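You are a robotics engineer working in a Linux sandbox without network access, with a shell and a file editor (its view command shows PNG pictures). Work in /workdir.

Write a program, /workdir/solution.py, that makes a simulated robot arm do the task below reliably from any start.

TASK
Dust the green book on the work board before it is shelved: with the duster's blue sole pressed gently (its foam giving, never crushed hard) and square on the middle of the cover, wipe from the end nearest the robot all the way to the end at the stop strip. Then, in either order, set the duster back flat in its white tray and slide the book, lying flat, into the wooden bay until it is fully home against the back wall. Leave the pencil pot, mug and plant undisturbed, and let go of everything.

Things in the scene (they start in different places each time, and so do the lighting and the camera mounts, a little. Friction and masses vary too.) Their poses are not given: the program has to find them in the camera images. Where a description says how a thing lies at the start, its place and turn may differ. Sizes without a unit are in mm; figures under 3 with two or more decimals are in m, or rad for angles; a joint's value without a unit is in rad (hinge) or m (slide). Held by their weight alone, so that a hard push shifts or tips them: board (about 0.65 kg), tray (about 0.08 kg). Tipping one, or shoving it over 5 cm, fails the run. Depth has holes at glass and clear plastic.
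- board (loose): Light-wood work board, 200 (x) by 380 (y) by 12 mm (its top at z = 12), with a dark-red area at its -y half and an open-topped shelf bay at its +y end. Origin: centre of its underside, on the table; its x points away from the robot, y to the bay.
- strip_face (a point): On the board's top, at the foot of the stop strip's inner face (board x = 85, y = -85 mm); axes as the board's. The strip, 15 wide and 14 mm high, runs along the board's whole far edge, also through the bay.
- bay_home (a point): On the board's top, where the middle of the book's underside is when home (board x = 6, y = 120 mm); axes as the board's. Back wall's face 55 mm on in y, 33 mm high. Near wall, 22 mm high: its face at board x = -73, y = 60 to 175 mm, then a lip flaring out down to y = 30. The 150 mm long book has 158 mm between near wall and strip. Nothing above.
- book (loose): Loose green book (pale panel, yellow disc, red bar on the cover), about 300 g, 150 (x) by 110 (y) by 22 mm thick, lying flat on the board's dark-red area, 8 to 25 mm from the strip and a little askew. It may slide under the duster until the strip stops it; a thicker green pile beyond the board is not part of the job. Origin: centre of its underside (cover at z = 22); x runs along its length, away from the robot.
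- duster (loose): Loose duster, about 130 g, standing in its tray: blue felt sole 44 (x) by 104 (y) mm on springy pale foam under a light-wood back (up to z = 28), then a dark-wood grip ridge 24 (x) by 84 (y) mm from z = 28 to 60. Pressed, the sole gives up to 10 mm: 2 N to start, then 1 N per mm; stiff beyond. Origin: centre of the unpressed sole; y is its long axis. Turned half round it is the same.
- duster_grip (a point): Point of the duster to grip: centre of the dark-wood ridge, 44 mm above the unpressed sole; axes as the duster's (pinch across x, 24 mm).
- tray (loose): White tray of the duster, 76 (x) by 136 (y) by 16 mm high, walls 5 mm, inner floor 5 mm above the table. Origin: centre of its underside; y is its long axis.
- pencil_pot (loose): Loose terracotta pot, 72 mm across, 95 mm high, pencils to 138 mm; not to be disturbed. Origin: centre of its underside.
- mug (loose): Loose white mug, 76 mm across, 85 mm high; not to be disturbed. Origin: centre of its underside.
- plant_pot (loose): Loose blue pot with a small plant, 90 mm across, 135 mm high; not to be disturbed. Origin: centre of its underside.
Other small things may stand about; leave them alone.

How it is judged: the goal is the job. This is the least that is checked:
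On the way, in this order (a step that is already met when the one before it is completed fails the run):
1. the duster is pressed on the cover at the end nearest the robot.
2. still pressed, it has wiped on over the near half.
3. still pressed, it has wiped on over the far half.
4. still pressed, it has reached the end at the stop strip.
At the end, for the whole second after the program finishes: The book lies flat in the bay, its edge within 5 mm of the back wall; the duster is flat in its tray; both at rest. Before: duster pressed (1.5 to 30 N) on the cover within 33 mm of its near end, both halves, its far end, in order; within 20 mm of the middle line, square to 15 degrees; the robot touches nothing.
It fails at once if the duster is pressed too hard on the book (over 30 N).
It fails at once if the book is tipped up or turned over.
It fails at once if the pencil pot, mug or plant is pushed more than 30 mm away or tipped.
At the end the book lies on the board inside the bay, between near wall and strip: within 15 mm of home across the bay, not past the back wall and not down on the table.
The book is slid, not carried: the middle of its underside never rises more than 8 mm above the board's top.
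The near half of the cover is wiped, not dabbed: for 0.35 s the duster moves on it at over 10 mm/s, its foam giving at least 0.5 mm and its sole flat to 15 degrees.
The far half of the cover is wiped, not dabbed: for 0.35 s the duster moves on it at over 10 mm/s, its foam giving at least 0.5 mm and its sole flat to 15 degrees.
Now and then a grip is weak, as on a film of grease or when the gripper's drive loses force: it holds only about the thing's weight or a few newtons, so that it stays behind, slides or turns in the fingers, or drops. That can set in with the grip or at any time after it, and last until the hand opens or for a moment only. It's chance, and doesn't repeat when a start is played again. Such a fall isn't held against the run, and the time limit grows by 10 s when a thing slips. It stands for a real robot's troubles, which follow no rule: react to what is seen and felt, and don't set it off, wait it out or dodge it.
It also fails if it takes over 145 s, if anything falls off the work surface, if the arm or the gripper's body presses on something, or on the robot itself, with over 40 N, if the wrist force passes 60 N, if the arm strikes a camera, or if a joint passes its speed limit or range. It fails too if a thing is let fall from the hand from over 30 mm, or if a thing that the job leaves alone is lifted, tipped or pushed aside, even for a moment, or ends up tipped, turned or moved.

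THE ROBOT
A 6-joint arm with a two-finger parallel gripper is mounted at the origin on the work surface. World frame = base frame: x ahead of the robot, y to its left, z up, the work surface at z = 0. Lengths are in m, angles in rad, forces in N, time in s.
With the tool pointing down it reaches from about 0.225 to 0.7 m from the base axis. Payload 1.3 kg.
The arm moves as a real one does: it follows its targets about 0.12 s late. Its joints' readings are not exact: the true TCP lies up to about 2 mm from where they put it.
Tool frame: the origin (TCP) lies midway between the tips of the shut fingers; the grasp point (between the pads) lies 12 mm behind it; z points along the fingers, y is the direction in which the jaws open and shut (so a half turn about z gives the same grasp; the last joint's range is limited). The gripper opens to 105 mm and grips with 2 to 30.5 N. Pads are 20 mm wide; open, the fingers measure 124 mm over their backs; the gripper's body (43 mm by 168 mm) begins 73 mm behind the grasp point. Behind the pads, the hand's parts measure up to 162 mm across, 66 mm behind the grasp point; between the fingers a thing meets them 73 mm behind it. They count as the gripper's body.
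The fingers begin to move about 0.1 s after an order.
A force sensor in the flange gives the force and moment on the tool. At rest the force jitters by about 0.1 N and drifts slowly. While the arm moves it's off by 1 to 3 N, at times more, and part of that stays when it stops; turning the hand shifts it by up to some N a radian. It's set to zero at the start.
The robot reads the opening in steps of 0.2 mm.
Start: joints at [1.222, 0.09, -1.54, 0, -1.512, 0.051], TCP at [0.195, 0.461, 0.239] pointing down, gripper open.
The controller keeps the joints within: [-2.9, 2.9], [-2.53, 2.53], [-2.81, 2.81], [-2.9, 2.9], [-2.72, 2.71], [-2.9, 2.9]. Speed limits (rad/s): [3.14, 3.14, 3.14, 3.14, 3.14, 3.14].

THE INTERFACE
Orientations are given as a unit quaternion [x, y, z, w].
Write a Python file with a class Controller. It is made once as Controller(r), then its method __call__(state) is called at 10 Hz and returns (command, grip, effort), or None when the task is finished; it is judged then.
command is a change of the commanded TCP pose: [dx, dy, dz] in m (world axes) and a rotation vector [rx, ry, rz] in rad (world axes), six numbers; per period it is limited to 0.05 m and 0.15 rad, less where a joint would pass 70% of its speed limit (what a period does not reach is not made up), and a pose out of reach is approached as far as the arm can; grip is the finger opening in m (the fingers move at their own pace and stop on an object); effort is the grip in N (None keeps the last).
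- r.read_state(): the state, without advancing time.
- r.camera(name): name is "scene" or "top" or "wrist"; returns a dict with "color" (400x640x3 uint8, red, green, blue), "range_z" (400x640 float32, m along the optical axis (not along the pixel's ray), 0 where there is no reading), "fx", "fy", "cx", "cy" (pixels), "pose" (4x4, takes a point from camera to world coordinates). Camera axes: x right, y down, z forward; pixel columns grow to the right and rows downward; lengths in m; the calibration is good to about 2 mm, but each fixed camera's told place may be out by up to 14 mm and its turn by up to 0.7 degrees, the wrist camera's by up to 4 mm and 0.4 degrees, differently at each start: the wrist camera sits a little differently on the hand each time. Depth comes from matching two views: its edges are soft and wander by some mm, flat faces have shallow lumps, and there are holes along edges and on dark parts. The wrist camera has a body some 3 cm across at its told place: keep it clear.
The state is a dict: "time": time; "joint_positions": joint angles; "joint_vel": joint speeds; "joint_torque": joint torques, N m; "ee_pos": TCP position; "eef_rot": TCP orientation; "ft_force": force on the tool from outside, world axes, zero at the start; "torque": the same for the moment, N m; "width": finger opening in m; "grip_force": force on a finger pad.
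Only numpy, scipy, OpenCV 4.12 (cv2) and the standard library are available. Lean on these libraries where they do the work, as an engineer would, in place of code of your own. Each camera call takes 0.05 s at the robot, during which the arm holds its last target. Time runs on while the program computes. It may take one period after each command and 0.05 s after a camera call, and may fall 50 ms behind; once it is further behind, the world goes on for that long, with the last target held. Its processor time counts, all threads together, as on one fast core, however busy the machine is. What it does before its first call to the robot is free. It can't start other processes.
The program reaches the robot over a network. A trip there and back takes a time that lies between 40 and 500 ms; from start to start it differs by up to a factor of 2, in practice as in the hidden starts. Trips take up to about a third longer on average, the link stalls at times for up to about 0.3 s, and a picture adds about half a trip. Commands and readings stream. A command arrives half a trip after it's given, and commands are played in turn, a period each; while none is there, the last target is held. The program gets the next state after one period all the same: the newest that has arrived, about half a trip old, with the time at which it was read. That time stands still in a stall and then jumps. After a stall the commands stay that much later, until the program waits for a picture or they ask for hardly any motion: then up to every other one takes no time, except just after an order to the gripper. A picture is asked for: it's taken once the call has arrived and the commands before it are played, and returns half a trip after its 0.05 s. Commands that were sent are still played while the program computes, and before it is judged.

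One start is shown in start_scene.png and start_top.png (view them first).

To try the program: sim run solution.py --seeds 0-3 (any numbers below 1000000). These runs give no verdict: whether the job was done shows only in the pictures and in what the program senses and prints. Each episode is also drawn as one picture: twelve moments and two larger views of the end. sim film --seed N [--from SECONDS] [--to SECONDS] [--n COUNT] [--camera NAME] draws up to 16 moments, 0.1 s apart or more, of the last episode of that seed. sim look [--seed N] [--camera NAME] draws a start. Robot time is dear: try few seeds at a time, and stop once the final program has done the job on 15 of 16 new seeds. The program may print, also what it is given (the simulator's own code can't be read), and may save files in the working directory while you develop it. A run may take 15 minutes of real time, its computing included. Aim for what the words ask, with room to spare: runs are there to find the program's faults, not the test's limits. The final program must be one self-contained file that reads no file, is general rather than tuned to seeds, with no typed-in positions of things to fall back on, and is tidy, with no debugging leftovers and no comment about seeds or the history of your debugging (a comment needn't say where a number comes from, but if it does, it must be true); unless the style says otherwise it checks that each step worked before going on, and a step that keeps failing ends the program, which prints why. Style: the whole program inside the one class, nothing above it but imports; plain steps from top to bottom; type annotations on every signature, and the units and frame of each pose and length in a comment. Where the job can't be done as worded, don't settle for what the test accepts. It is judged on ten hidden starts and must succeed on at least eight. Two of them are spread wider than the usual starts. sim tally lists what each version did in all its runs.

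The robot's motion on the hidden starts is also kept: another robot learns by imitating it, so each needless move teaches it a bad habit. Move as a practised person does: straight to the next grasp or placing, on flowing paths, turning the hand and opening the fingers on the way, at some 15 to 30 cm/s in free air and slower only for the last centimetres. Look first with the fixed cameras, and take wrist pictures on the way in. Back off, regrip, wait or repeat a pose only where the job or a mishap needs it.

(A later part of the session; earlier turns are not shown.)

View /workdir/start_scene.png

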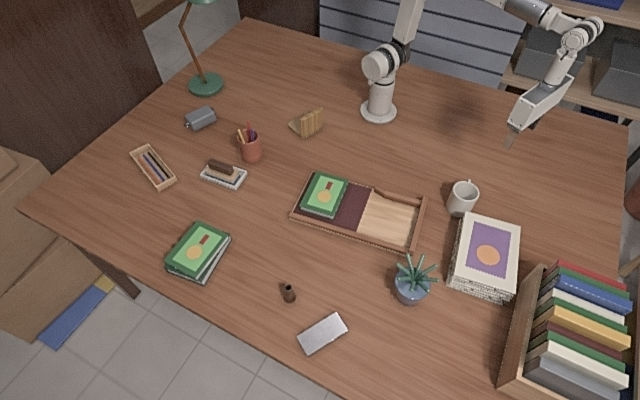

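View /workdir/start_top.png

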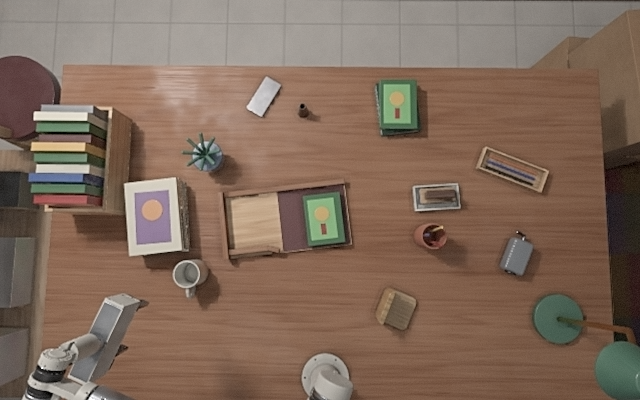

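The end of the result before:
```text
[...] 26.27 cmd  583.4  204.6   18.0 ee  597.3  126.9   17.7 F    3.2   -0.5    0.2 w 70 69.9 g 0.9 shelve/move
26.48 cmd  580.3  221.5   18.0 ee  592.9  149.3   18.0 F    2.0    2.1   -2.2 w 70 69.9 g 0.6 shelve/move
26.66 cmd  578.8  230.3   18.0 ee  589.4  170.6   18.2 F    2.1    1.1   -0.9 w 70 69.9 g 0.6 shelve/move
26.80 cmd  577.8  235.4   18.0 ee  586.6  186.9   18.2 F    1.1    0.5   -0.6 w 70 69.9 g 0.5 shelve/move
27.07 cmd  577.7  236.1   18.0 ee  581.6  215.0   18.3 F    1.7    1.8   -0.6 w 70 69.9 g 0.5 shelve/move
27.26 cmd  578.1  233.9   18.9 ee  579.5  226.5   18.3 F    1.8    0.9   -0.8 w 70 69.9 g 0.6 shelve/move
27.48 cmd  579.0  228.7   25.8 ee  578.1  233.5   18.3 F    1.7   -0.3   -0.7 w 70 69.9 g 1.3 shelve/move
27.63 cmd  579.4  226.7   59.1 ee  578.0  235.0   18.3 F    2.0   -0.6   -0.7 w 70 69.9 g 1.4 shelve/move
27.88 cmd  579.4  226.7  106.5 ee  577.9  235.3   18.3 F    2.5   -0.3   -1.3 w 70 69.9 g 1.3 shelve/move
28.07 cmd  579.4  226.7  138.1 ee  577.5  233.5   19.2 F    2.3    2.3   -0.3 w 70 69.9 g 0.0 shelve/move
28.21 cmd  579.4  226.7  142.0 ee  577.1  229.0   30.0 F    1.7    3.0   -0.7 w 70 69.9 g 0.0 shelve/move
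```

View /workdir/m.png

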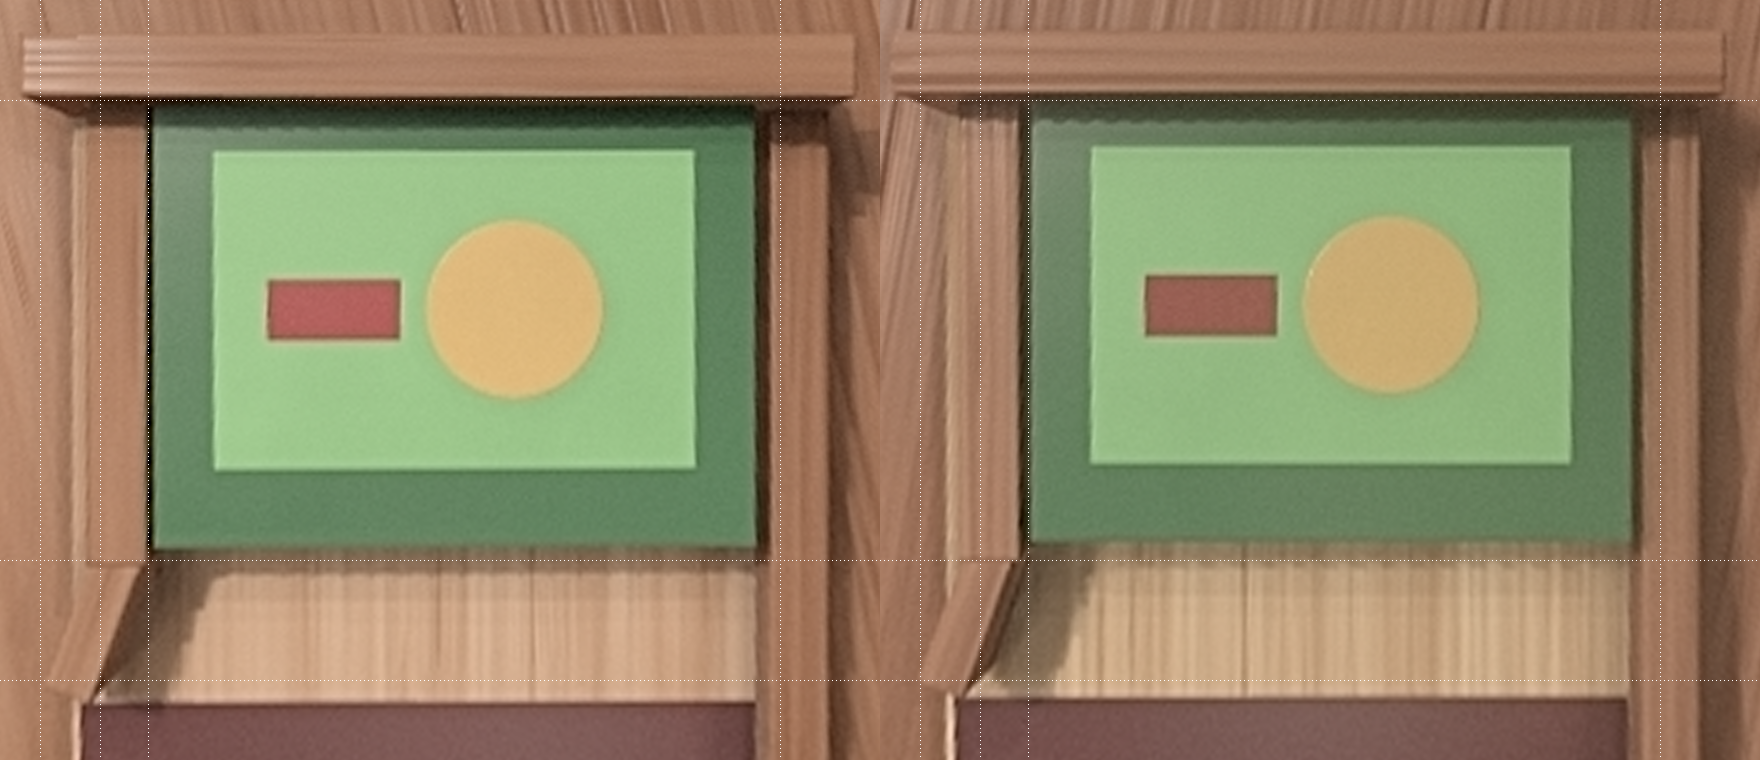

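```bash
cd /workdir; cat > edit.py <<'E'
s=open('solution.py').read()
a=s.index('    BOARD_TOP = '); b=s.index('    def fit(')
new='''    BOARD_TOP = 0.012  # m above the table
    COVER = 0.022  # m above the book's underside
    TRAY_FLOOR = 0.005  # m above the table
    HALF_LENGTH, HALF_WIDTH = 0.075, 0.055  # of the book, m
    STRIP_X = 0.085  # the stop strip's face, board frame, m
    HOME_X, HOME_Y = 0.006, 0.120  # the shelved book's middle, board frame, m
    LIP_X, LIP_Y = -0.084, 0.025  # the book's leading near corner must pass inside this, board frame, m
    RIDGE = 0.024  # the grip ridge's thickness, m
    GRIP_Z = 0.030  # the TCP above the sole, duster frame, m
    FINGER_SIDE, FINGER_THICKNESS = 0.010, 0.0095  # a finger's side face (tool frame x) and its size in y, m

    PERIOD = 0.1  # s
    FAST, NEAR, WIPE, SLOW = 0.27, 0.14, 0.08, 0.04  # m/s
    TURN = 1.0  # rad/s
    GRIP = 14.0  # N
    GIVE = 0.0035  # of the foam while wiping, m
    SLANT = 0.5  # the most the book is steered sideways per length it is pushed
    TRIES = 5

    # Obstacle map: world x and y of its corner, m; size of a cell, m; cells along x and y.
    MAP_CORNER, CELL, MAP_SHAPE = np.array([0.10, -0.70]), 0.004, (190, 350)

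    def __init__(self, r: Any) -> None:
        self.robot = r
        self.state = r.read_state()
        self.history: list[dict[str, Any]] = []  # every state so far
        self.target = self.tool()  # the commanded TCP pose
        self.opening = self.state["width"]  # the commanded finger opening, m
        self.mount = np.eye(4)  # the wrist camera's told pose in the tool frame
        self.mount_error = np.zeros(2)  # how far it makes things appear shifted, tool frame x and y, m
        self.viewpoint = np.eye(4)  # the TCP pose at the last picture
        self.board = self.book = self.tray = self.duster = np.eye(4)  # poses as last seen
        self.held = np.eye(4)  # the duster's pose in the tool frame while it is gripped
        self.clutter = np.zeros(self.MAP_SHAPE)  # top of the things to leave alone, m above the table
        self.wiped = False
        self.steps = self.job()

    def __call__(self, state: dict[str, Any]) -> Command | None:
        self.state = state
        self.history.append(state)
        try:
            return next(self.steps, None)
        except RuntimeError as reason:
            print(f"Stopped: {reason}.")
            return None

    # ---------------------------------------------------------------- the job

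    def job(self) -> Step:
        self.calibrate()
        self.survey()
        yield from self.dust()
        yield from self.shelve()
        if not self.duster_is_home(self.look("top")[0]):
            yield from self.dust()
            yield from self.move([(self.raised(self.target, 0.08), self.NEAR)])
        print("Done: the book is dusted and shelved, and the duster is in its tray.")

    def dust(self) -> Step:
        """Wipes the cover, unless that is done, and puts the duster back. A lost duster is taken anew."""
        for _ in range(self.TRIES):
            points = yield from self.go_to_duster()
            if self.wiped and self.duster_is_home(points):
                return
            if not (yield from self.take_duster()):
                print("The grip did not take.")
            elif not self.wiped and not (yield from self.wipe()):
                print("The duster slipped before the wipe was complete.")
            elif not (yield from self.return_duster()):
                print("The duster slipped on its way to the tray.")
            else:
                return
        raise RuntimeError("the duster keeps slipping")

    def go_to_duster(self) -> Step:
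        """Opens the hand on the way to above the duster and finds it. Returns the points seen."""
        self.opening = 0.048
        for _ in range(self.TRIES):
            x, y, z, yaw, _, _ = self.coordinates(self.grip_pose(self.duster))
            yield from self.move(self.route(self.pose(x, y, z + 0.085) @ self.down(yaw), 0.11))
            points, _ = self.look("wrist")
            if self.see_duster(points):
                return points
            if not any(self.see_duster(self.look(camera)[0]) for camera in ("scene", "top")):
                break
        raise RuntimeError("the duster is nowhere to be seen")

    def take_duster(self) -> Step:
        """Pinches the ridge. Returns whether the grip is firm."""
        if self.duster[2, 2] < np.cos(0.7):
            raise RuntimeError("the duster has fallen over")
        grip = self.grip_pose(self.duster)
        yield from self.move(self.route(grip @ self.pose(z=-0.05), 0.0) +
                             [(grip @ self.pose(z=-0.010), self.NEAR), (grip, self.SLOW)])
        self.opening = 0.0
        self.held = np.linalg.inv(grip) @ self.duster
        yield from self.wait(lambda: self.state["grip_force"] > 0.5 * self.GRIP, 1.8)
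        return self.holding() and self.state["grip_force"] > 0.5 * self.GRIP

    def wipe(self) -> Step:
        """One pressed stroke along the cover's middle line. Returns whether it was pressed throughout."""
        near_end = self.pose(-self.HALF_LENGTH + 0.018, 0, self.COVER)  # book frame
        gripped = self.held
        if not (yield from self.carry(self.raised(self.book @ near_end, 0.028))):
            return False
        self.see_book(self.see_held(self.BOARD_TOP + self.COVER))
        slip = np.linalg.inv(gripped) @ self.held
        if np.linalg.norm(slip[:3, 3]) > 0.007 or slip[2, 2] < np.cos(0.14):
            yield from self.set_down(self.book @ near_end @ self.pose(0.015))
            return False

        free = self.state["ft_force"][2]
        if not (yield from self.press(self.book @ near_end, self.GIVE, 3.0)):
            yield from self.release()
            return False
        start, since = self.target, len(self.history)
        along = self.book[:3, 0]
        # The stroke ends at the strip, so it covers the book whether or not that slides along.
        length = self.STRIP_X - 0.020 - (np.linalg.inv(self.board) @ self.book @ near_end)[0, 3]
        end = self.pose(*(length * along)) @ start
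        yield from self.move([(end, self.WIPE), (self.raised(end, 0.008), self.SLOW),
                              (self.raised(end, 0.034), self.NEAR)])

        def progress(state: dict[str, Any]) -> float:
            return (state["ee_pos"] - start[:3, 3]) @ along

        yield from self.wait(lambda: progress(self.state) > length - 0.025, 1.5)
        pressed = [progress(state) for state in self.history[since:]
                   if state["ft_force"][2] - free > 2.5 and abs(state["width"] - self.RIDGE) < 0.004]
        self.wiped = bool(np.diff(np.sort([0.0, *pressed, length])).max() < 0.04)
        if not self.wiped and (yield from self.carry(self.raised(self.book @ near_end, 0.028))):
            self.see_book(self.see_held(self.BOARD_TOP + self.COVER))
            yield from self.set_down(self.book @ near_end @ self.pose(0.015))
        return self.wiped

    def return_duster(self) -> Step:
        """Sets the duster in the middle of its tray. Returns whether it arrived there in the hand."""
        if not (yield from self.carry(self.raised(self.tray, self.TRAY_FLOOR + 0.048))):
            return False
        self.see_tray(self.see_held(0.016))
        return (yield from self.set_down(self.raised(self.tray, self.TRAY_FLOOR)))

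    def shelve(self) -> Step:
        """Slides the book home with two spread fingers and looks at the result from above."""
        self.opening = 0.070
        for attempt in range(self.TRIES):
            above = self.raised(self.behind(self.book, 0.009), 0.11 if attempt else 0.09)
            yield from self.move(self.route(above, above[2, 3] - 0.015))
            self.see_book(self.look("wrist")[0])
            book = np.linalg.inv(self.board) @ self.book  # board frame
            corners = [book @ [x, self.HALF_WIDTH, 0, 1] for x in (-self.HALF_LENGTH, self.HALF_LENGTH)]
            if min(corner[1] for corner in corners) > self.HOME_Y + self.HALF_WIDTH - 0.0035:
                return
            x, y = corners[0][:2]
            if self.LIP_X - x > max(0, self.SLANT * (self.LIP_Y - y)):
                yield from self.push_to_strip(book)
            else:
                yield from self.push_home(book)
        raise RuntimeError("the book does not go fully into the bay")

    def push_to_strip(self, book: np.ndarray) -> Step:
        """Pushes the book (its pose given in the board frame) clear of the lip with a finger's back."""
        reach = self.HALF_LENGTH + self.opening / 2 + self.FINGER_THICKNESS
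        contact = self.pose(-reach, 0, 0.006) @ self.down(np.pi / 2)  # the TCP in the book frame
        start = self.book @ self.pose(-0.009) @ contact
        self.book = self.book @ self.pose(self.HOME_X - book[0, 3])
        yield from self.move([(self.raised(start, 0.035), self.FAST), (start, self.WIPE),
                              (self.book @ contact, self.SLOW),
                              (self.book @ self.pose(-0.008) @ contact, self.SLOW)], self.struck)

    def push_home(self, book: np.ndarray) -> Step:
        """Steers the book (its pose given in the board frame) into the bay's lane and on to the wall."""
        x, y = book[:2, 3]
        lane = np.clip(x, self.HOME_X, self.HOME_X + 0.003)
        slant = self.SLANT if lane - x > 0.004 else 0.0

        def at(ahead: float) -> np.ndarray:
            return self.behind(self.board @ self.pose(lane, ahead, self.BOARD_TOP))

        start = self.behind(self.book @ self.pose(-slant * 0.009), 0.009)
        legs = [(self.raised(start, 0.03), self.NEAR), (start, self.WIPE), (self.behind(self.book), self.SLOW)]
        for ahead, speed in ((y + max(0.02, (lane - x) / self.SLANT), self.WIPE), (self.HOME_Y - 0.012, self.NEAR)):
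            if y < ahead < self.HOME_Y - 0.010:
                legs.append((at(ahead), speed))
        yield from self.move(legs + [(at(self.HOME_Y + 0.0025), self.SLOW)], self.struck)
        self.book = self.target @ np.linalg.inv(self.behind(np.eye(4)))
        yield from self.move([(self.behind(self.book, 0.006), self.SLOW)], smooth=False)

    # ---------------------------------------------------------------- handling the duster

    def carry(self, goal: np.ndarray) -> Step:
        """Takes the held duster to the goal (its pose, world). Returns whether it is still in the hand."""
        since = len(self.history)
        sole = (self.target @ self.held)[2, 3]
        clear = self.target[2, 3] + (0.05 if sole < 0.05 else 0.0)
        yield from self.move(self.route(self.hand_for(goal), clear, self.GRIP_Z), lambda: not self.holding())
        self.picture = self.look("wrist")[0]
        if self.holding():
            return True
        lost = next((state for state in self.history[since:] if state["width"] < self.RIDGE - 0.004), self.state)
        self.duster = self.pose(*lost["ee_pos"][:2], 0.04, self.coordinates(self.target)[3] + np.pi / 2)
        return False

    def press(self, sole: np.ndarray, give: float, force: float) -> Step:
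        """Lowers the duster to the sole pose (world) and give (m) further, then on until it feels force (N).

        Returns whether the force was felt.
        """
        free = self.state["ft_force"][2]
        hand = self.raised(self.hand_for(sole), -give)
        yield from self.move([(self.raised(hand, 0.016), self.NEAR), (hand, self.SLOW)], self.struck)
        for _ in range(self.TRIES):
            if (yield from self.wait(lambda: self.state["ft_force"][2] - free > force, 1.2)):
                return self.holding()
            yield from self.move([(self.raised(self.target, -0.0015), self.SLOW)])
        return False

    def set_down(self, sole: np.ndarray) -> Step:
        """Stands the duster at the sole pose (world) and lets go. Returns whether it was felt to land."""
        landed = yield from self.press(sole, 0.001, 1.5)
        yield from self.release()
        return landed

    def release(self) -> Step:
        """Opens the fingers where the duster stands."""
        self.duster = self.target @ self.held
        self.opening = 0.048
        yield from self.wait(lambda: False, 0.2)

    def holding(self) -> bool:
        """Whether the ridge is between the fingers."""
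        return self.RIDGE - 0.004 < self.state["width"] < self.RIDGE + 0.012

    def struck(self) -> bool:
        """Whether the hand feels more force than any part of the job needs."""
        return bool(np.linalg.norm(self.state["ft_force"]) > 16)

    # ---------------------------------------------------------------- moving

'''
mv=s[s.index('    def move('):s.index('    def route(')]
new+=mv+'''    def route(self, goal: np.ndarray, clear: float, load: float = 0.0) -> list[Leg]:
        """Up to the height clear (world z, m), then straight to the goal (TCP pose), arching over clutter.

        load is how far a carried thing hangs below the TCP, m.
        """
        rise = max(0.0, clear - self.target[2, 3])
        lifted = self.raised(self.target, rise)
        line = np.linspace(self.coordinates(lifted), self.coordinates(goal), 40)
        cells = np.argwhere(self.clutter > 0.02)
        tops = self.clutter[tuple(cells.T)]
        apart = cdist(line[:, :2], self.MAP_CORNER + (cells + 0.5) * self.CELL)
        # The fingers and the duster sweep a narrow lane; the hand's body a wider one, higher up.
        needed = np.maximum(np.where(apart < 0.07, tops + load + 0.012, 0),
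                            np.where(apart < 0.11, tops - 0.06, 0)).max(axis=1, initial=0)
        low = np.flatnonzero(needed > line[:, 2])
        arch = line[[max(low[0] - 2, 0), min(low[-1] + 2, len(line) - 1)]] if len(low) else line[:0]
        arch[:, 2] = np.maximum(arch[:, 2], needed[low].max(initial=0))
        return [(lifted, self.NEAR)] + [(self.pose(*knot) @ self.down(0), self.FAST) for knot in [*arch, line[-1]]]

'''+s[s.index('    def coordinates('):s.index('    def tool(')]+'''    def behind(self, book: np.ndarray, gap: float = 0.0) -> np.ndarray:
        """The TCP pose with the fingers' sides gap (m) short of the trailing edge of a book at this pose."""
        return book @ self.pose(0, -self.HALF_WIDTH - self.FINGER_SIDE - gap, 0.006) @ self.down(np.pi / 2)

'''+s[s.index('    def tool('):s.index('    def look(')]+'''SEEING
'''
print(len(new))
E
cat > solution.py <<'E'
from collections.abc import Callable, Generator
from typing import Any

import cv2
import numpy as np
from scipy import ndimage
from scipy.optimize import least_squares
from scipy.spatial.distance import cdist
from scipy.spatial.transform import Rotation


class Controller:
    """Dusts the book, sets the duster back in its tray and slides the book into the bay.

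    Units are m, rad, N and s. A pose is a 4x4 matrix from a thing's own frame to the world (robot
    base) frame, unless its comment names another. Points are Nx3 arrays in the world frame.
    Steps are generators that yield one robot command per period.
    """

    Command = tuple[np.ndarray, float, float]  # TCP pose change (m, rad, world), opening (m), grip (N)
    Step = Generator[Command, None, Any]
    Leg = tuple[np.ndarray, float]  # TCP pose to reach (world) and the speed on the way there (m/s)
    Thing = tuple[np.ndarray, np.ndarray]  # shape and pose

    # Shapes: boxes [x0, x1, y0, y1, z0, z1] in the thing's own frame, m. Things that only ever lie
    # flat reach down into their support, so that bare support inside their outline is a misfit.
    BOARD = np.array([[-100, 100, -190, 190, -40, 12], [85, 100, -190, 190, -40, 26],
                      [-100, 100, 175, 190, -40, 45], [-88, -73, 60, 180, -40, 34],
                      [-91, -78, 44, 60, -40, 34], [-96, -83, 28, 44, -40, 34]]) / 1000
    BOOK = np.array([[-75, 75, -55, 55, -40, 22]]) / 1000
    TRAY = np.array([[-38, 38, -68, 68, -40, 5], [-38, -33, -68, 68, -40, 16], [33, 38, -68, 68, -40, 16],
                     [-38, 38, -68, -63, -40, 16], [-38, 38, 63, 68, -40, 16]]) / 1000
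    DUSTER = np.array([[-22, 22, -52, 52, 0, 28], [-12, 12, -42, 42, 0, 60]]) / 1000

    BOARD_TOP, TRAY_FLOOR, TRAY_RIM = 0.012, 0.005, 0.016  # m above the table
    HALF_LENGTH, HALF_WIDTH, COVER = 0.075, 0.055, 0.022  # the book's extent, book frame x, y and z, m
    STRIP_X = 0.085  # the stop strip's face, board frame, m
    HOME_X, HOME_Y = 0.006, 0.120  # the shelved book's middle, board frame, m
    LIP_X, LIP_Y = -0.084, 0.025  # the book's leading near corner must pass inside this, board frame, m
    RIDGE = 0.024  # the grip ridge's thickness, m
    GRIP_Z = 0.030  # the TCP above the sole, duster frame, m
    FINGER_SIDE, FINGER_THICKNESS = 0.010, 0.0095  # a finger's side face (tool frame x), its size in y, m

    PERIOD = 0.1  # s
    FAST, NEAR, STEADY, SLOW = 0.27, 0.14, 0.08, 0.04  # m/s
    TURN = 1.0  # rad/s
    GRIP = 14.0  # N
    GIVE = 0.0035  # of the foam while wiping, m
    SLANT = 0.5  # the most the book is steered sideways per length that it is pushed
    TRIES = 5

    # Height map: world x and y of its corner, m; size of a cell, m; cells along x and y.
    MAP_CORNER, CELL, MAP_SHAPE = np.array([0.10, -0.70]), 0.004, (190, 350)

    def __init__(self, r: Any) -> None:
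        self.robot = r
        self.state = r.read_state()
        self.history: list[dict[str, Any]] = []  # every state so far
        self.target = self.tool()  # the commanded TCP pose
        self.opening = self.state["width"]  # the commanded finger opening, m
        self.mount = np.eye(4)  # the wrist camera's told pose in the tool frame
        self.mount_error = np.zeros(2)  # how far things appear shifted by it, tool frame x and y, m
        self.viewpoint = np.eye(4)  # the TCP pose at the last picture
        self.board = self.book = self.tray = self.duster = np.eye(4)  # poses as last seen
        self.held = np.eye(4)  # the duster's pose in the tool frame while it is gripped
        self.clutter = np.zeros(self.MAP_SHAPE)  # top of the things to leave alone, m above the table
        self.wiped = False
        self.steps = self.job()

    def __call__(self, state: dict[str, Any]) -> Command | None:
        self.state = state
        self.history.append(state)
        try:
            return next(self.steps, None)
        except RuntimeError as reason:
            print(f"Stopped: {reason}.")
            return None

    # ---------------------------------------------------------------- the job

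    def job(self) -> Step:
        """The whole task, in order."""
        self.calibrate()
        self.survey()
        yield from self.dust()
        yield from self.shelve()
        if not any(self.duster_is_home(self.look(camera)[0]) for camera in ("top", "scene")):
            print("The duster does not seem to be in its tray.")
            yield from self.dust()
            yield from self.move([(self.raised(self.target, 0.08), self.NEAR)])
        print("Done: the book is dusted and shelved.")

    def dust(self) -> Step:
        """Wipes the cover, unless that is done, and puts the duster back. A lost duster is taken anew."""
        for _ in range(self.TRIES):
            points = yield from self.go_to_duster()
            if self.wiped and self.duster_is_home(points):
                return
            if not (yield from self.take_duster()):
                print("The grip did not take.")
            elif not self.wiped and not (yield from self.wipe()):
                print("The duster slipped before the wipe was complete.")
            elif not (yield from self.return_duster()):
                print("The duster slipped on its way into the tray.")
            else:
                return
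        raise RuntimeError("the duster keeps slipping")

    def go_to_duster(self) -> Step:
        """Opens the hand on the way to above the duster and finds it. Returns the points seen."""
        self.opening = 0.048
        for _ in range(self.TRIES):
            x, y, z, yaw, _, _ = self.coordinates(self.grip_pose(self.duster))
            yield from self.move(self.route(self.pose(x, y, z + 0.085) @ self.down(yaw), 0.11))
            points, _ = self.look("wrist")
            if self.see_duster(points):
                return points
            if not any(self.see_duster(self.look(camera)[0]) for camera in ("scene", "top")):
                break
        raise RuntimeError("the duster is nowhere to be seen")

    def take_duster(self) -> Step:
        """Pinches the ridge. Returns whether the grip is firm."""
        if self.duster[2, 2] < np.cos(0.7):
            raise RuntimeError("the duster has fallen over")
        grip = self.grip_pose(self.duster)
        yield from self.move(self.route(grip @ self.pose(z=-0.055), 0.0)
                             + [(grip @ self.pose(z=-0.010), self.NEAR), (grip, self.SLOW)])
        self.opening = 0.0
        self.held = np.linalg.inv(grip) @ self.duster
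        firm = yield from self.wait(1.8, lambda: self.state["grip_force"] > 0.5 * self.GRIP)
        return firm and self.holding()

    def wipe(self) -> Step:
        """Wipes the cover once. If that fails, returns False with the duster out of the hand."""
        near_end = self.pose(-self.HALF_LENGTH + 0.018, 0, self.COVER)  # the sole's pose, book frame
        gripped = self.held
        for fresh in (True, False):
            points = yield from self.carry(self.raised(self.book @ near_end, 0.028), self.COVER + self.BOARD_TOP)
            if points is None:
                return False
            self.see_book(points)
            slip = np.linalg.inv(gripped) @ self.held
            if not fresh or np.linalg.norm(slip[:3, 3]) > 0.007 or slip[2, 2] < np.cos(0.14):
                break
            self.wiped = yield from self.stroke(self.book @ near_end)
            if self.wiped:
                return True
        yield from self.set_down(self.book @ near_end @ self.pose(0.015))
        return False

    def stroke(self, sole: np.ndarray) -> Step:
        """Presses at the sole pose (world), wipes along the book and lifts off.

        Returns whether the press was felt all the way.
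        """
        free = self.state["ft_force"][2]
        if not (yield from self.press(sole, self.GIVE, 3.0)):
            return False
        start, since, along = self.target, len(self.history), self.book[:3, 0]
        # The stroke ends at the strip, so it covers the book whether or not that slides along.
        length = self.STRIP_X - 0.020 - (np.linalg.inv(self.board) @ sole)[0, 3]
        end = self.pose(*(length * along)) @ start
        yield from self.move([(end, self.STEADY), (self.raised(end, 0.008), self.SLOW),
                              (self.raised(end, 0.034), self.NEAR)])

        def progress(state: dict[str, Any]) -> float:
            return (state["ee_pos"] - start[:3, 3]) @ along

        yield from self.wait(1.5, lambda: progress(self.state) > length - 0.025)
        stroke = [state for state in self.history[since:] if 0.002 < progress(state) < length - 0.015]
        pressed = [state["ft_force"][2] - free > 2.5 and abs(state["width"] - self.RIDGE) < 0.004
                   for state in stroke]
        return len(stroke) > 4 and all(np.mean(part) > 0.7 for part in np.array_split(pressed, 3))

    def return_duster(self) -> Step:
        """Sets the duster in the middle of its tray. Returns whether it was felt to land there."""
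        points = yield from self.carry(self.raised(self.tray, self.TRAY_FLOOR + 0.048), self.TRAY_RIM)
        if points is None:
            return False
        self.tray = self.track("tray", points, self.TRAY, self.tray, [])
        return (yield from self.set_down(self.raised(self.tray, self.TRAY_FLOOR)))

    def shelve(self) -> Step:
        """Slides the book home with two spread fingers, looking from above before and after."""
        self.opening = 0.070
        for _ in range(self.TRIES):
            yield from self.move(self.route(self.raised(self.behind(self.book, 0.009), 0.11), 0.10))
            self.see_book(self.look("wrist")[0])
            book = np.linalg.inv(self.board) @ self.book  # board frame, as are its leading corners
            near, far = (book @ [x, self.HALF_WIDTH, 0, 1] for x in (-self.HALF_LENGTH, self.HALF_LENGTH))
            if min(near[1], far[1]) > self.HOME_Y + self.HALF_WIDTH - 0.0035:
                return
            if self.LIP_X - near[0] > max(0, self.SLANT * (self.LIP_Y - near[1])):
                yield from self.push_to_strip(book[0, 3])
            else:
                yield from self.push_home(book[0, 3], book[1, 3])
        raise RuntimeError("the book does not go fully into the bay")

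    def push_to_strip(self, x: float) -> Step:
        """Pushes the book from x (board frame, m) into the bay's lane with a finger's back."""
        reach = self.HALF_LENGTH + self.opening / 2 + self.FINGER_THICKNESS
        contact = self.pose(-reach, 0, 0.006) @ self.down(np.pi / 2)  # the TCP's pose, book frame
        start = self.book @ self.pose(-0.009) @ contact
        self.book = self.book @ self.pose(self.HOME_X - x)
        yield from self.move(self.route(self.raised(start, 0.045), 0.0)
                             + [(start, self.STEADY), (self.book @ contact, self.SLOW),
                                (self.book @ self.pose(-0.006) @ contact, self.SLOW)], self.struck)

    def push_home(self, x: float, y: float) -> Step:
        """Steers the book from x, y (board frame, m) into the bay's lane and on to the back wall."""
        lane = np.clip(x, self.HOME_X, self.HOME_X + 0.003)

        def in_lane(ahead: float) -> np.ndarray:
            return self.behind(self.board @ self.pose(lane, ahead, self.BOARD_TOP))

        start = self.behind(self.book @ self.pose(-min(lane - x, 0.009 * self.SLANT)), 0.009)
        legs = [(self.raised(start, 0.025), self.NEAR), (start, self.STEADY), (self.behind(self.book), self.SLOW)]
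        steered, nearly = y + max(0.02, (lane - x) / self.SLANT), self.HOME_Y - 0.012
        if steered < nearly:
            legs += [(in_lane(steered), self.STEADY), (in_lane(nearly), self.NEAR)]
        yield from self.move(legs + [(in_lane(self.HOME_Y + 0.0025), self.SLOW)], self.struck)
        self.book = self.target @ np.linalg.inv(self.behind(np.eye(4)))
        for gap in (0.001, 0.003):  # ease off, so that the rising fingers do not lift the book's edge
            yield self.command(self.behind(self.book, gap))

    # ---------------------------------------------------------------- handling the duster

    def carry(self, goal: np.ndarray, ground: float) -> Step:
        """Takes the duster to the goal (its pose) and looks how it now sits in the fingers.

        ground is the world z (m) of what lies below the goal. Returns the points seen beside the
        duster, or None if it was lost.
        """
        since = len(self.history)
        lift = 0.05 if (self.target @ self.held)[2, 3] < 0.055 else 0.0
        legs = self.route(self.hand_for(goal), self.target[2, 3] + lift, self.GRIP_Z)
        if (yield from self.move(legs, lambda: not self.holding())):
            points, _ = self.look("wrist")
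            if self.holding() and self.see_held(points[points[:, 2] > ground + 0.006]):
                return points[self.distance(points, self.DUSTER, self.duster) > 0.006]
        lost = next((state for state in self.history[since:] if not self.holding(state)), self.state)
        self.duster = self.pose(*lost["ee_pos"][:2], 0.04, self.coordinates(self.target)[3] + np.pi / 2)
        return None

    def press(self, sole: np.ndarray, give: float, force: float) -> Step:
        """Lowers the duster to give (m) below the sole pose (world), and on until force (N) is felt.

        Returns whether it was felt.
        """
        free = self.state["ft_force"][2]
        hand = self.raised(self.hand_for(sole), -give)
        above = self.raised(hand, np.clip(self.target[2, 3] - hand[2, 3], 0.008, 0.016))
        yield from self.move([(above, self.NEAR), (hand, self.SLOW)], self.struck)
        for _ in range(self.TRIES):
            if (yield from self.wait(1.2, lambda: self.state["ft_force"][2] - free > force)):
                return self.holding()
            if not self.holding():
                break
            yield from self.move([(self.raised(self.target, -0.002), self.SLOW)])
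        return False

    def set_down(self, sole: np.ndarray) -> Step:
        """Stands the duster at the sole pose (world) and lets go. Returns whether it was felt to land."""
        landed = yield from self.press(sole, 0.001, 1.5)
        self.duster = sole
        self.opening = 0.048
        yield from self.wait(0.2)
        return landed

    def holding(self, state: dict[str, Any] | None = None) -> bool:
        """Whether the ridge is between the fingers, now or in the given state."""
        return self.RIDGE - 0.004 < (state or self.state)["width"] < self.RIDGE + 0.012

    def struck(self) -> bool:
        """Whether the hand feels more force than any part of the job needs."""
        return bool(np.linalg.norm(self.state["ft_force"]) > 16)

    # ---------------------------------------------------------------- moving

    def move(self, legs: list[Leg], trouble: Callable[[], bool] = lambda: False) -> Step:
        """Flows through the legs with rounded corners. Returns False if trouble cut the move short."""
        knots = np.array([self.coordinates(pose) for pose in [self.target] + [leg[0] for leg in legs]])
        change = np.diff(knots, axis=0)
        spans = np.maximum(np.linalg.norm(change[:, :3], axis=1) / [leg[1] for leg in legs],
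                           np.linalg.norm(change[:, 3:], axis=1) / self.TURN)
        times = np.r_[0, np.cumsum(spans + 1e-6)]
        ticks = np.linspace(0, times[-1], int(np.ceil(times[-1] / self.PERIOD)) + 1)
        path = np.column_stack([np.interp(ticks, times, column) for column in knots.T])
        path = ndimage.convolve1d(np.pad(path, ((1, 1), (0, 0)), "edge"), np.array([1, 2, 2, 1]) / 6,
                                  axis=0, mode="nearest")
        for x, y, z, yaw, pitch, roll in path:
            if trouble():
                return False
            yield self.command(self.pose(x, y, z, yaw, pitch, roll) @ self.down(0))
        return True

    def wait(self, limit: float, done: Callable[[], bool] = lambda: False) -> Step:
        """Holds still for limit (s), or until done. Returns whether it was done."""
        for _ in range(round(limit / self.PERIOD)):
            if done():
                break
            yield self.command(self.target)
        return done()

    def command(self, pose: np.ndarray) -> Command:
        """The command that takes the commanded TCP pose to pose (world)."""
        turn = Rotation.from_matrix(pose[:3, :3] @ self.target[:3, :3].T).as_rotvec()
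        change = np.r_[pose[:3, 3] - self.target[:3, 3], turn]
        self.target = pose
        return change, self.opening, self.GRIP

    def route(self, goal: np.ndarray, clear: float, load: float = 0.0) -> list[Leg]:
        """Up to the height clear (world z, m), then straight to the goal (TCP pose), arching over clutter.

        load is how far a carried thing hangs below the TCP, m.
        """
        lifted = self.raised(self.target, max(0.0, clear - self.target[2, 3]))
        line = np.linspace(self.coordinates(lifted), self.coordinates(goal), 40)
        cells = np.argwhere(self.clutter > 0.02)
        tops = self.clutter[tuple(cells.T)]
        apart = cdist(line[:, :2], self.MAP_CORNER + (cells + 0.5) * self.CELL)
        # The fingers and the duster sweep a narrow lane; the hand's body a wider one, higher up.
        needed = np.maximum(np.where(apart < 0.07, tops + load + 0.012, 0),
                            np.where(apart < 0.11, tops - 0.06, 0)).max(axis=1, initial=0)
        low = np.flatnonzero(needed > line[:, 2])
        arch = line[[max(low[0] - 2, 0), min(low[-1] + 2, len(line) - 1)] if len(low) else []]
        arch[:, 2] = np.maximum(arch[:, 2], needed[low].max(initial=0))
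        across = [(self.pose(*knot) @ self.down(0), self.FAST) for knot in [*arch, line[-1]]]
        return [(lifted, self.NEAR)] + across

    def coordinates(self, tool: np.ndarray) -> np.ndarray:
        """A TCP pose as world x, y, z (m) and yaw, pitch, roll (rad) from pointing down.

        The yaw is kept within half a turn of the arm's bearing, as the last joint needs it.
        """
        yaw, pitch, roll = Rotation.from_matrix((tool @ self.down(0))[:3, :3]).as_euler("ZYX")
        bearing = np.arctan2(tool[1, 3], tool[0, 3])
        return np.r_[tool[:3, 3], bearing + (yaw - bearing + np.pi) % (2 * np.pi) - np.pi, pitch, roll]

    def grip_pose(self, duster: np.ndarray) -> np.ndarray:
        """The TCP pose that pinches the ridge, with the camera on the left if the last joint allows."""
        grips = [duster @ self.pose(z=self.GRIP_Z) @ self.down(yaw) for yaw in (np.pi / 2, -np.pi / 2)]
        bearing = np.arctan2(duster[1, 3], duster[0, 3])
        return max((grip for grip in grips if abs(self.coordinates(grip)[3] - bearing) < 2.8),
                   key=lambda grip: grip[1, 0])

    def hand_for(self, duster: np.ndarray) -> np.ndarray:
        """The TCP pose that puts the held duster at this pose, or at the same turned half round."""
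        hands = [duster @ self.pose(yaw=yaw) @ np.linalg.inv(self.held) for yaw in (0, np.pi)]
        bearing, yaw = np.arctan2(duster[1, 3], duster[0, 3]), self.coordinates(self.target)[3]
        return min((hand for hand in hands if abs(self.coordinates(hand)[3] - bearing) < 2.86),
                   key=lambda hand: abs(self.coordinates(hand)[3] - yaw))

    def behind(self, book: np.ndarray, gap: float = 0.0) -> np.ndarray:
        """The TCP pose with the fingers gap (m) short of the trailing edge of a book at this pose."""
        return book @ self.pose(0, -self.HALF_WIDTH - self.FINGER_SIDE - gap, 0.006) @ self.down(np.pi / 2)

    def tool(self) -> np.ndarray:
        """The TCP pose as the robot last read it."""
        pose = self.pose(*self.state["ee_pos"])
        pose[:3, :3] = Rotation.from_quat(self.state["eef_rot"]).as_matrix()
        return pose

    # ---------------------------------------------------------------- finding things

    def calibrate(self) -> None:
        """Measures the wrist camera's sideways error on the fingers' side faces, the arm at rest."""
        picture = self.robot.camera("wrist")
        self.state = self.robot.read_state()
        self.mount = np.linalg.inv(self.tool()) @ picture["pose"]
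        points = self.local(self.cloud(picture)[0], self.tool())  # tool frame
        pads = points[(np.abs(points[:, 2] + 0.025) < 0.015) & (np.abs(points[:, 0]) < 0.018)]
        faces = []
        for side in (-1, 1):
            finger = pads[np.abs(side * pads[:, 1] - self.state["width"] / 2 - 0.004) < 0.012]
            if len(finger) < 100:
                raise RuntimeError("the wrist camera does not show the fingers")
            inner = np.median(finger[finger[:, 0] < 0.003, 1])
            flank = finger[np.abs(side * (finger[:, 1] - inner) - 0.005) < 0.002, 0]
            faces.append([np.median(flank), inner])
        self.mount_error = np.mean(faces, axis=0) - [self.FINGER_SIDE, 0]

    def survey(self) -> None:
        """Finds everything with the top camera and maps what else stands about."""
        points, colours = self.look("top")
        hue, saturation, _ = cv2.cvtColor(colours[None], cv2.COLOR_RGB2HSV)[0].T
        at_cover = np.abs(points[:, 2] - self.BOARD_TOP - self.COVER) < 0.007
        covers = self.clusters(points[(hue > 35) & (hue < 95) & (saturation > 30) & at_cover])
        if not covers:
            raise RuntimeError("no green book is in view")
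        x, y, yaw = self.outline(max(covers, key=len))
        self.book = self.pose(x, y, self.BOARD_TOP, yaw)
        guesses = [self.book @ self.pose(0.006, y, -self.BOARD_TOP) for y in (0.03, 0.06, 0.09, 0.12)]
        self.board, _ = self.fit(points, self.BOARD, guesses, 0.04, [(self.BOOK, self.book)])
        self.see_book(points)

        fits = []
        for ridge in self.clusters(points[np.abs(points[:, 2] - 0.062) < 0.012]):
            if 0.05 < np.linalg.norm(np.ptp(ridge[:, :2], axis=0)) < 0.13:
                x, y, yaw = self.outline(ridge)
                guess = self.pose(x, y, self.TRAY_FLOOR, yaw + np.pi / 2)
                fits.append(self.fit(points[points[:, 2] > 0.022], self.DUSTER, [guess], 0.02, []))
        self.duster, match = max(fits, key=lambda fit: fit[1], default=(self.duster, 0.0))
        if match < 0.65:
            raise RuntimeError("no duster is in view")
        self.tray, _ = self.fit(points, self.TRAY, [self.raised(self.duster, -self.TRAY_FLOOR)], 0.015,
                                [(self.DUSTER, self.duster)])

        others = points[(points[:, 2] > 0.012) & (points[:, 2] < 0.16)]
        others = others[self.clearance(others, self.flat_things() + [(self.DUSTER, self.duster)]) > 0.012]
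        self.clutter = self.height_map(np.vstack(self.clusters(others) or [others]))
        self.clutter[self.clutter > 0.08] = 0.145  # thin pencils and leaves hardly show in depth

    def see_book(self, points: np.ndarray) -> None:
        """Updates the poses of the book and the board."""
        self.board, _ = self.fit(points, self.BOARD, [self.board], 0.015, [(self.BOOK, self.book)])
        self.book = self.track("book", points, self.BOOK, self.book, [(self.BOARD, self.board)])
        self.board = self.track("board", points, self.BOARD, self.board, [(self.BOOK, self.book)])

    def see_duster(self, points: np.ndarray) -> bool:
        """Finds the loose duster, where it was left or else wherever it lies. Returns whether it did."""
        pose, match = self.fit(points[points[:, 2] > self.duster[2, 3] + 0.016], self.DUSTER, [self.duster],
                               0.015, [])
        if match < 0.9:
            self.board, _ = self.fit(points, self.BOARD, [self.board], 0.015, [(self.BOOK, self.book)])
            self.book, _ = self.fit(points, self.BOOK, [self.book], 0.03, [(self.BOARD, self.board)])
            loose = points[(points[:, 2] > 0.02) & (points[:, 2] < 0.12)]
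            loose = loose[ndimage.maximum_filter(self.clutter, 9)[self.cells(loose)] == 0]
            fits = [(pose, 0.0)]
            for heap in self.clusters(loose[self.clearance(loose, self.flat_things()) > 0.006]):
                if 0.08 < np.linalg.norm(np.ptp(heap[:, :2], axis=0)) < 0.2:
                    x, y, yaw = self.outline(heap)
                    top = np.percentile(heap[:, 2], 90)
                    guesses = [self.pose(x, y, top - drop, yaw + np.pi / 2, pitch) @ self.pose(z=-0.03)
                               for drop, pitch in ((0.03, 0), (0.03, 0.6), (0.03, -0.6), (0.02, 1.5), (0.02, -1.5))]
                    fits.append(self.fit(heap, self.DUSTER, guesses, 0.04, [], (0, 1, 2, 3, 4, 5)))
            pose, match = max(fits, key=lambda fit: fit[1])
        if match > 0.75:
            self.duster = pose
        return match > 0.75

    def see_held(self, points: np.ndarray) -> bool:
        """Updates how the duster sits in the fingers. Returns whether it was seen there."""
        pinch = self.pose(z=0.044)  # what it would turn about, duster frame
        guesses = [self.viewpoint @ self.held @ pinch @ self.pose(roll=roll) @ np.linalg.inv(pinch)
                   for roll in (0, 0.5, -0.5)]
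        self.duster, match = self.fit(points, self.DUSTER, guesses, 0.025, [], (1, 2, 5))
        self.held = np.linalg.inv(self.viewpoint) @ self.duster
        return match > 0.6

    def duster_is_home(self, points: np.ndarray) -> bool:
        """Whether the points show the duster standing flat on the tray's floor."""
        upper = points[points[:, 2] > self.TRAY_RIM + 0.006]
        duster, match = self.fit(upper, self.DUSTER, [self.raised(self.tray, self.TRAY_FLOOR)], 0.025, [],
                                 (0, 1, 2, 3, 4, 5))
        x, y, z = (np.linalg.inv(self.tray) @ duster)[:3, 3]
        flat = abs(z - self.TRAY_FLOOR) < 0.004 and duster[2, 2] > np.cos(0.09)
        return bool(match > 0.7 and flat and np.hypot(x, y) < 0.028)

    def flat_things(self) -> list[Thing]:
        """The board, the book and the tray, as last seen."""
        return [(self.BOARD, self.board), (self.BOOK, self.book), (self.TRAY, self.tray)]

    def track(self, name: str, points: np.ndarray, shape: np.ndarray, pose: np.ndarray, beside: list[Thing]
              ) -> np.ndarray:
        """The present pose of a flat thing last seen at pose; searches around it if it was shifted."""
        found, match = self.fit(points, shape, [pose], 0.015, beside)
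        if match < 0.75:
            guesses = [pose @ self.pose(x, y) for x in (-0.02, 0, 0.02) for y in (-0.04, 0, 0.04)]
            found, _ = self.fit(points, shape, guesses, 0.015, beside)
            found, match = self.fit(points, shape, [found], 0.015, beside)
        if match < 0.4:
            raise RuntimeError(f"the {name} is not where it was")
        return found

    # ---------------------------------------------------------------- pictures and points

    def look(self, camera: str) -> tuple[np.ndarray, np.ndarray]:
        """Points and their colours from one picture, levelled on the table and without the hand."""
        picture = self.robot.camera(camera)
        self.state = self.robot.read_state()
        points, colours = self.cloud(picture)
        self.viewpoint, pivot = self.tool(), picture["pose"][:3, 3]
        if camera == "wrist":
            self.viewpoint = picture["pose"] @ np.linalg.inv(self.mount)
            pivot = self.viewpoint[:3, 3]
            points -= self.viewpoint[:3, :2] @ self.mount_error
        at_rest = np.abs(self.state["joint_vel"]).max() < 0.05
        if at_rest and np.linalg.norm(self.state["ee_pos"] - self.target[:3, 3]) > 0.004:
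            self.target = self.tool()  # a motion was cut short at the arm's limits and is not made up

        sample = points[::23]
        sample = sample[(np.abs(sample[:, 2]) < 0.03) & (np.linalg.norm(sample[:, :2] - [0.45, 0], axis=1) < 0.7)]
        basis = np.column_stack([sample[:, :2] - pivot[:2], np.ones(len(sample))])
        plane = np.array([0, 0, np.percentile(sample[:, 2], 25)])
        for band in (0.006, 0.005, 0.004, 0.003, 0.003):
            table = np.abs(sample[:, 2] - basis @ plane) < band
            plane = np.linalg.lstsq(basis[table], sample[table, 2], rcond=None)[0]
        level = Rotation.from_rotvec([-plane[1], plane[0], 0]).as_matrix()
        points = (points - pivot) @ level.T + pivot - [0, 0, plane[2]]

        x, y, z = self.local(points, self.viewpoint).T
        fingers = (np.abs(x) < 0.015) & (np.abs(np.abs(y) - self.state["width"] / 2 - 0.005) < 0.008)
        keep = (z > 0.006) | (~fingers & (z > -0.042))
        return points[keep], colours[keep]

    @staticmethod
    def cloud(picture: dict[str, Any]) -> tuple[np.ndarray, np.ndarray]:
        """A picture's points and their colours, without the smear along steps in depth."""
        depth = picture["range_z"]
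        step = ndimage.maximum_filter(depth, 3) - ndimage.minimum_filter(np.where(depth > 0, depth, 9), 3)
        rows, columns = np.nonzero((depth > 0) & (step < 10 * depth / picture["fx"]))
        rays = np.column_stack([(columns - picture["cx"]) / picture["fx"],
                                (rows - picture["cy"]) / picture["fy"], np.ones(len(rows))])
        points = (rays * depth[rows, columns, None]) @ picture["pose"][:3, :3].T + picture["pose"][:3, 3]
        return points, picture["color"][rows, columns]

    def fit(self, points: np.ndarray, shape: np.ndarray, guesses: list[np.ndarray], margin: float,
            beside: list[Thing], free: tuple[int, ...] = (0, 1, 3)) -> tuple[np.ndarray, float]:
        """The pose of shape that best explains the points within margin (m) of the guessed poses.

        beside lists known things nearby; free says which of the thing's own x, y, z, yaw, pitch and
        roll may change. Also returns the match: the share of those points, the table's and the known
        things' aside, that lie on the fitted shape.
        """
        low, high = shape[:, 0::2].min(axis=0) - margin, shape[:, 1::2].max(axis=0) + margin
        span = np.linalg.norm(np.maximum(-low, high)) + 0.1
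        points = points[np.abs(points[:, 1] - guesses[0][1, 3]) < span]
        points = points[::1 + len(points) // 60000]
        close = np.zeros(len(points), bool)
        for guess in guesses:
            inside = self.local(points, guess)
            close |= np.all((inside > low) & (inside < high), axis=1)
        points = points[close][::1 + close.sum() // (1 + 4000 // len(guesses))]
        if len(points) < 50:
            return guesses[0], 0.0
        known = self.clearance(points, beside)

        def moved(change: np.ndarray, guess: np.ndarray) -> np.ndarray:
            return guess @ self.pose(*(change @ np.diag([1, 1, 1, 15, 15, 15])[list(free)]))

        def misfit(change: np.ndarray, guess: np.ndarray, scale: float) -> np.ndarray:
            gaps = np.minimum(self.distance(points, shape, moved(change, guess)), known)
            return np.r_[np.sign(gaps) * scale * np.sqrt(np.log1p((gaps / scale) ** 2)), 0.3 * change]

        def solve(guess: np.ndarray, scale: float) -> tuple[float, np.ndarray]:
            result = least_squares(misfit, np.zeros(len(free)), args=(guess, scale), x_scale=0.005,
                                   ftol=1e-4, gtol=None, max_nfev=15)
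            return result.cost, moved(result.x, guess)

        _, rough = min((solve(guess, 0.008) for guess in guesses), key=lambda solved: solved[0])
        _, pose = solve(rough, 0.002)
        own = np.abs(self.distance(points[known > 0.006], shape, pose))
        return pose, float(np.sum(own < 0.004) / max(len(own), 30))

    def clearance(self, points: np.ndarray, things: list[Thing]) -> np.ndarray:
        """Each point's distance from the table and the things, m, negative inside."""
        return np.min([points[:, 2]] + [self.distance(points, *thing) for thing in things], axis=0)

    @staticmethod
    def distance(points: np.ndarray, shape: np.ndarray, pose: np.ndarray) -> np.ndarray:
        """Each point's distance from the surface of shape at pose, m, negative inside."""
        inside = pose[:3, :3].T @ points.T - (pose[:3, 3] @ pose[:3, :3])[:, None]
        nearest = np.full(len(points), np.inf)
        for box in shape:
            beyond = np.maximum(box[0::2, None] - inside, inside - box[1::2, None])
            outside = np.sqrt(np.sum(np.maximum(beyond, 0) ** 2, axis=0))
            nearest = np.minimum(nearest, outside + np.minimum(beyond.max(axis=0), 0))
        return nearest

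    def cells(self, points: np.ndarray) -> tuple[np.ndarray, ...]:
        """The points' map cells as row and column indices; points off the map go to its border."""
        cells = ((points[:, :2] - self.MAP_CORNER) / self.CELL).astype(int)
        return tuple(np.clip(cells, 0, np.array(self.MAP_SHAPE) - 1).T)

    def height_map(self, points: np.ndarray) -> np.ndarray:
        """The highest point in each map cell, m above the table; the border stays empty."""
        heights = np.zeros(self.MAP_SHAPE)
        np.maximum.at(heights, self.cells(points), points[:, 2])
        return np.pad(heights[1:-1, 1:-1], 1)

    def clusters(self, points: np.ndarray) -> list[np.ndarray]:
        """The points in groups that hang together seen from above, without the tiny groups."""
        labels, count = ndimage.label(ndimage.binary_dilation(self.height_map(points) > 0))
        owner = labels[self.cells(points)]
        return [points[owner == label] for label in range(1, count + 1) if np.sum(owner == label) > 25]

    @staticmethod
    def outline(points: np.ndarray) -> tuple[float, float, float]:
        """World x and y (m) of the points' bounding rectangle, and its long side's yaw (rad, forward)."""
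        (x, y), (length, width), degrees = cv2.minAreaRect((points[:, :2] * 1000).astype(np.float32))
        return x / 1000, y / 1000, np.radians((degrees + (90 if length > width else 180)) % 180 - 90)

    # ---------------------------------------------------------------- poses

    @staticmethod
    def pose(x: float = 0, y: float = 0, z: float = 0, yaw: float = 0, pitch: float = 0, roll: float = 0
             ) -> np.ndarray:
        """A pose from a shift (m) and turns about z, the new y and the new x (rad)."""
        pose = np.eye(4)
        pose[:3, :3] = Rotation.from_euler("ZYX", [yaw, pitch, roll]).as_matrix()
        pose[:3, 3] = x, y, z
        return pose

    def down(self, yaw: float) -> np.ndarray:
        """The tool pointing down in an upright frame, its x (the camera's side) at yaw (rad)."""
        return self.pose(yaw=yaw, roll=np.pi)

    def raised(self, pose: np.ndarray, height: float) -> np.ndarray:
        """The pose shifted up by height (m) along world z."""
        return self.pose(z=height) @ pose

    @staticmethod
    def local(points: np.ndarray, pose: np.ndarray) -> np.ndarray:
        """World points in the frame of pose, m."""
        return (points - pose[:3, 3]) @ pose[:3, :3]
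E
rm edit.py
python3 - <<'E'
s=open('wrap.txt').read()
a=s.index('    def see_tray'); b=s.index('    def see_held')
s=s[:a]+'''    def fit(s,p,sh,g,*a):
        o=super().fit(p,sh,g,*a); s.ms.append('%s%.2f'%('?kDxxTB'[len(sh)],o[1])); return o
    def look(s,n):
        print('      ',' '.join(s.ms)); s.ms.clear(); t=s.target; o=super().look(n)
        if t is not s.target: print('RESYNC',s.show(np.linalg.inv(t)@s.target))
        return o
    ms=[]
    def calibrate(s):
        super().calibrate(); print('   mount err',np.round(s.mount_error*1e3,1))
    def see_duster(s,*a):
        o=super().see_duster(*a); print('   duster',s.show(s.duster),o,'tray',s.show(s.tray),'board',s.show(s.board)); return o
    def route(s,*a):
        o=super().route(*a)
        if len(o)>2: print('   ARCH',o[1][0][:3,3].round(3),o[2][0][:3,3].round(3))
        return o
    def push_to_strip(s,*a):
        print('   TO STRIP'); return super().push_to_strip(*a)
    def stroke(s,*a):
        f=s.state['ft_force'].copy(); n=len(s.history); o=yield from super().stroke(*a)
        F=np.array([h['ft_force']-f for h in s.history[n:]]); print('   stroke',o,'Fz',F[8:,2].round(0).astype(int).tolist(),'Fx',F[-16:-6,0].mean().round(1)); return o
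'''+s[b:]
s=s.replace("print(fn)","print(s.ms,fn)")
open('wrap.txt','w').write(s)
s=open('off.py').read()
s=s[:s.index('    of=c.fit')]+"    c.calibrate(); c.survey(); print(c.ms, c.duster_is_home(c.look('top')[0]), c.duster_is_home(c.look('scene')[0]), c.ms)\n"
open('off.py','w').write(s)
E
python3 off.py; python3 -c "
from scipy import ndimage;import numpy as np
print(ndimage.convolve1d(np.pad(np.arange(5.),(1,1),'edge'),np.array([1,2,2,1])/6,mode='nearest'))"
```

```text
t=0.00 pic wrist
   mount err [-1.3  1. ]
       
t=0.00 pic top
   board moved [0.7 0.6 0. ] [-0.2  0.   0. ]  book in board [-12.3 -35.9  12. ] [2. 0. 0.] None
       B0.78 B0.92 k0.90 B0.92 D0.46 D0.23 D0.96 D0.35 T0.97
t=0.00 pic top
       D0.96
t=0.00 pic scene
['D0.98'] True True ['D0.98']
t=0.00 pic wrist
   mount err [-0.6 -3. ]
       D0.98
t=0.00 pic top
   board moved [-0.8 -0.5  0. ] [-0.6  0.   0. ]  book in board [ -9.4 -80.7  12. ] [-1.  0.  0.] None
       B0.84 B0.92 k0.89 B0.90 D0.49 D0.94 D0.30 T0.96
t=0.00 pic top
       D0.95
t=0.00 pic scene
['D0.97'] True True ['D0.97']
[0.16666667 0.66666667 1.5        2.5        3.33333333 3.83333333
 4.        ]
```

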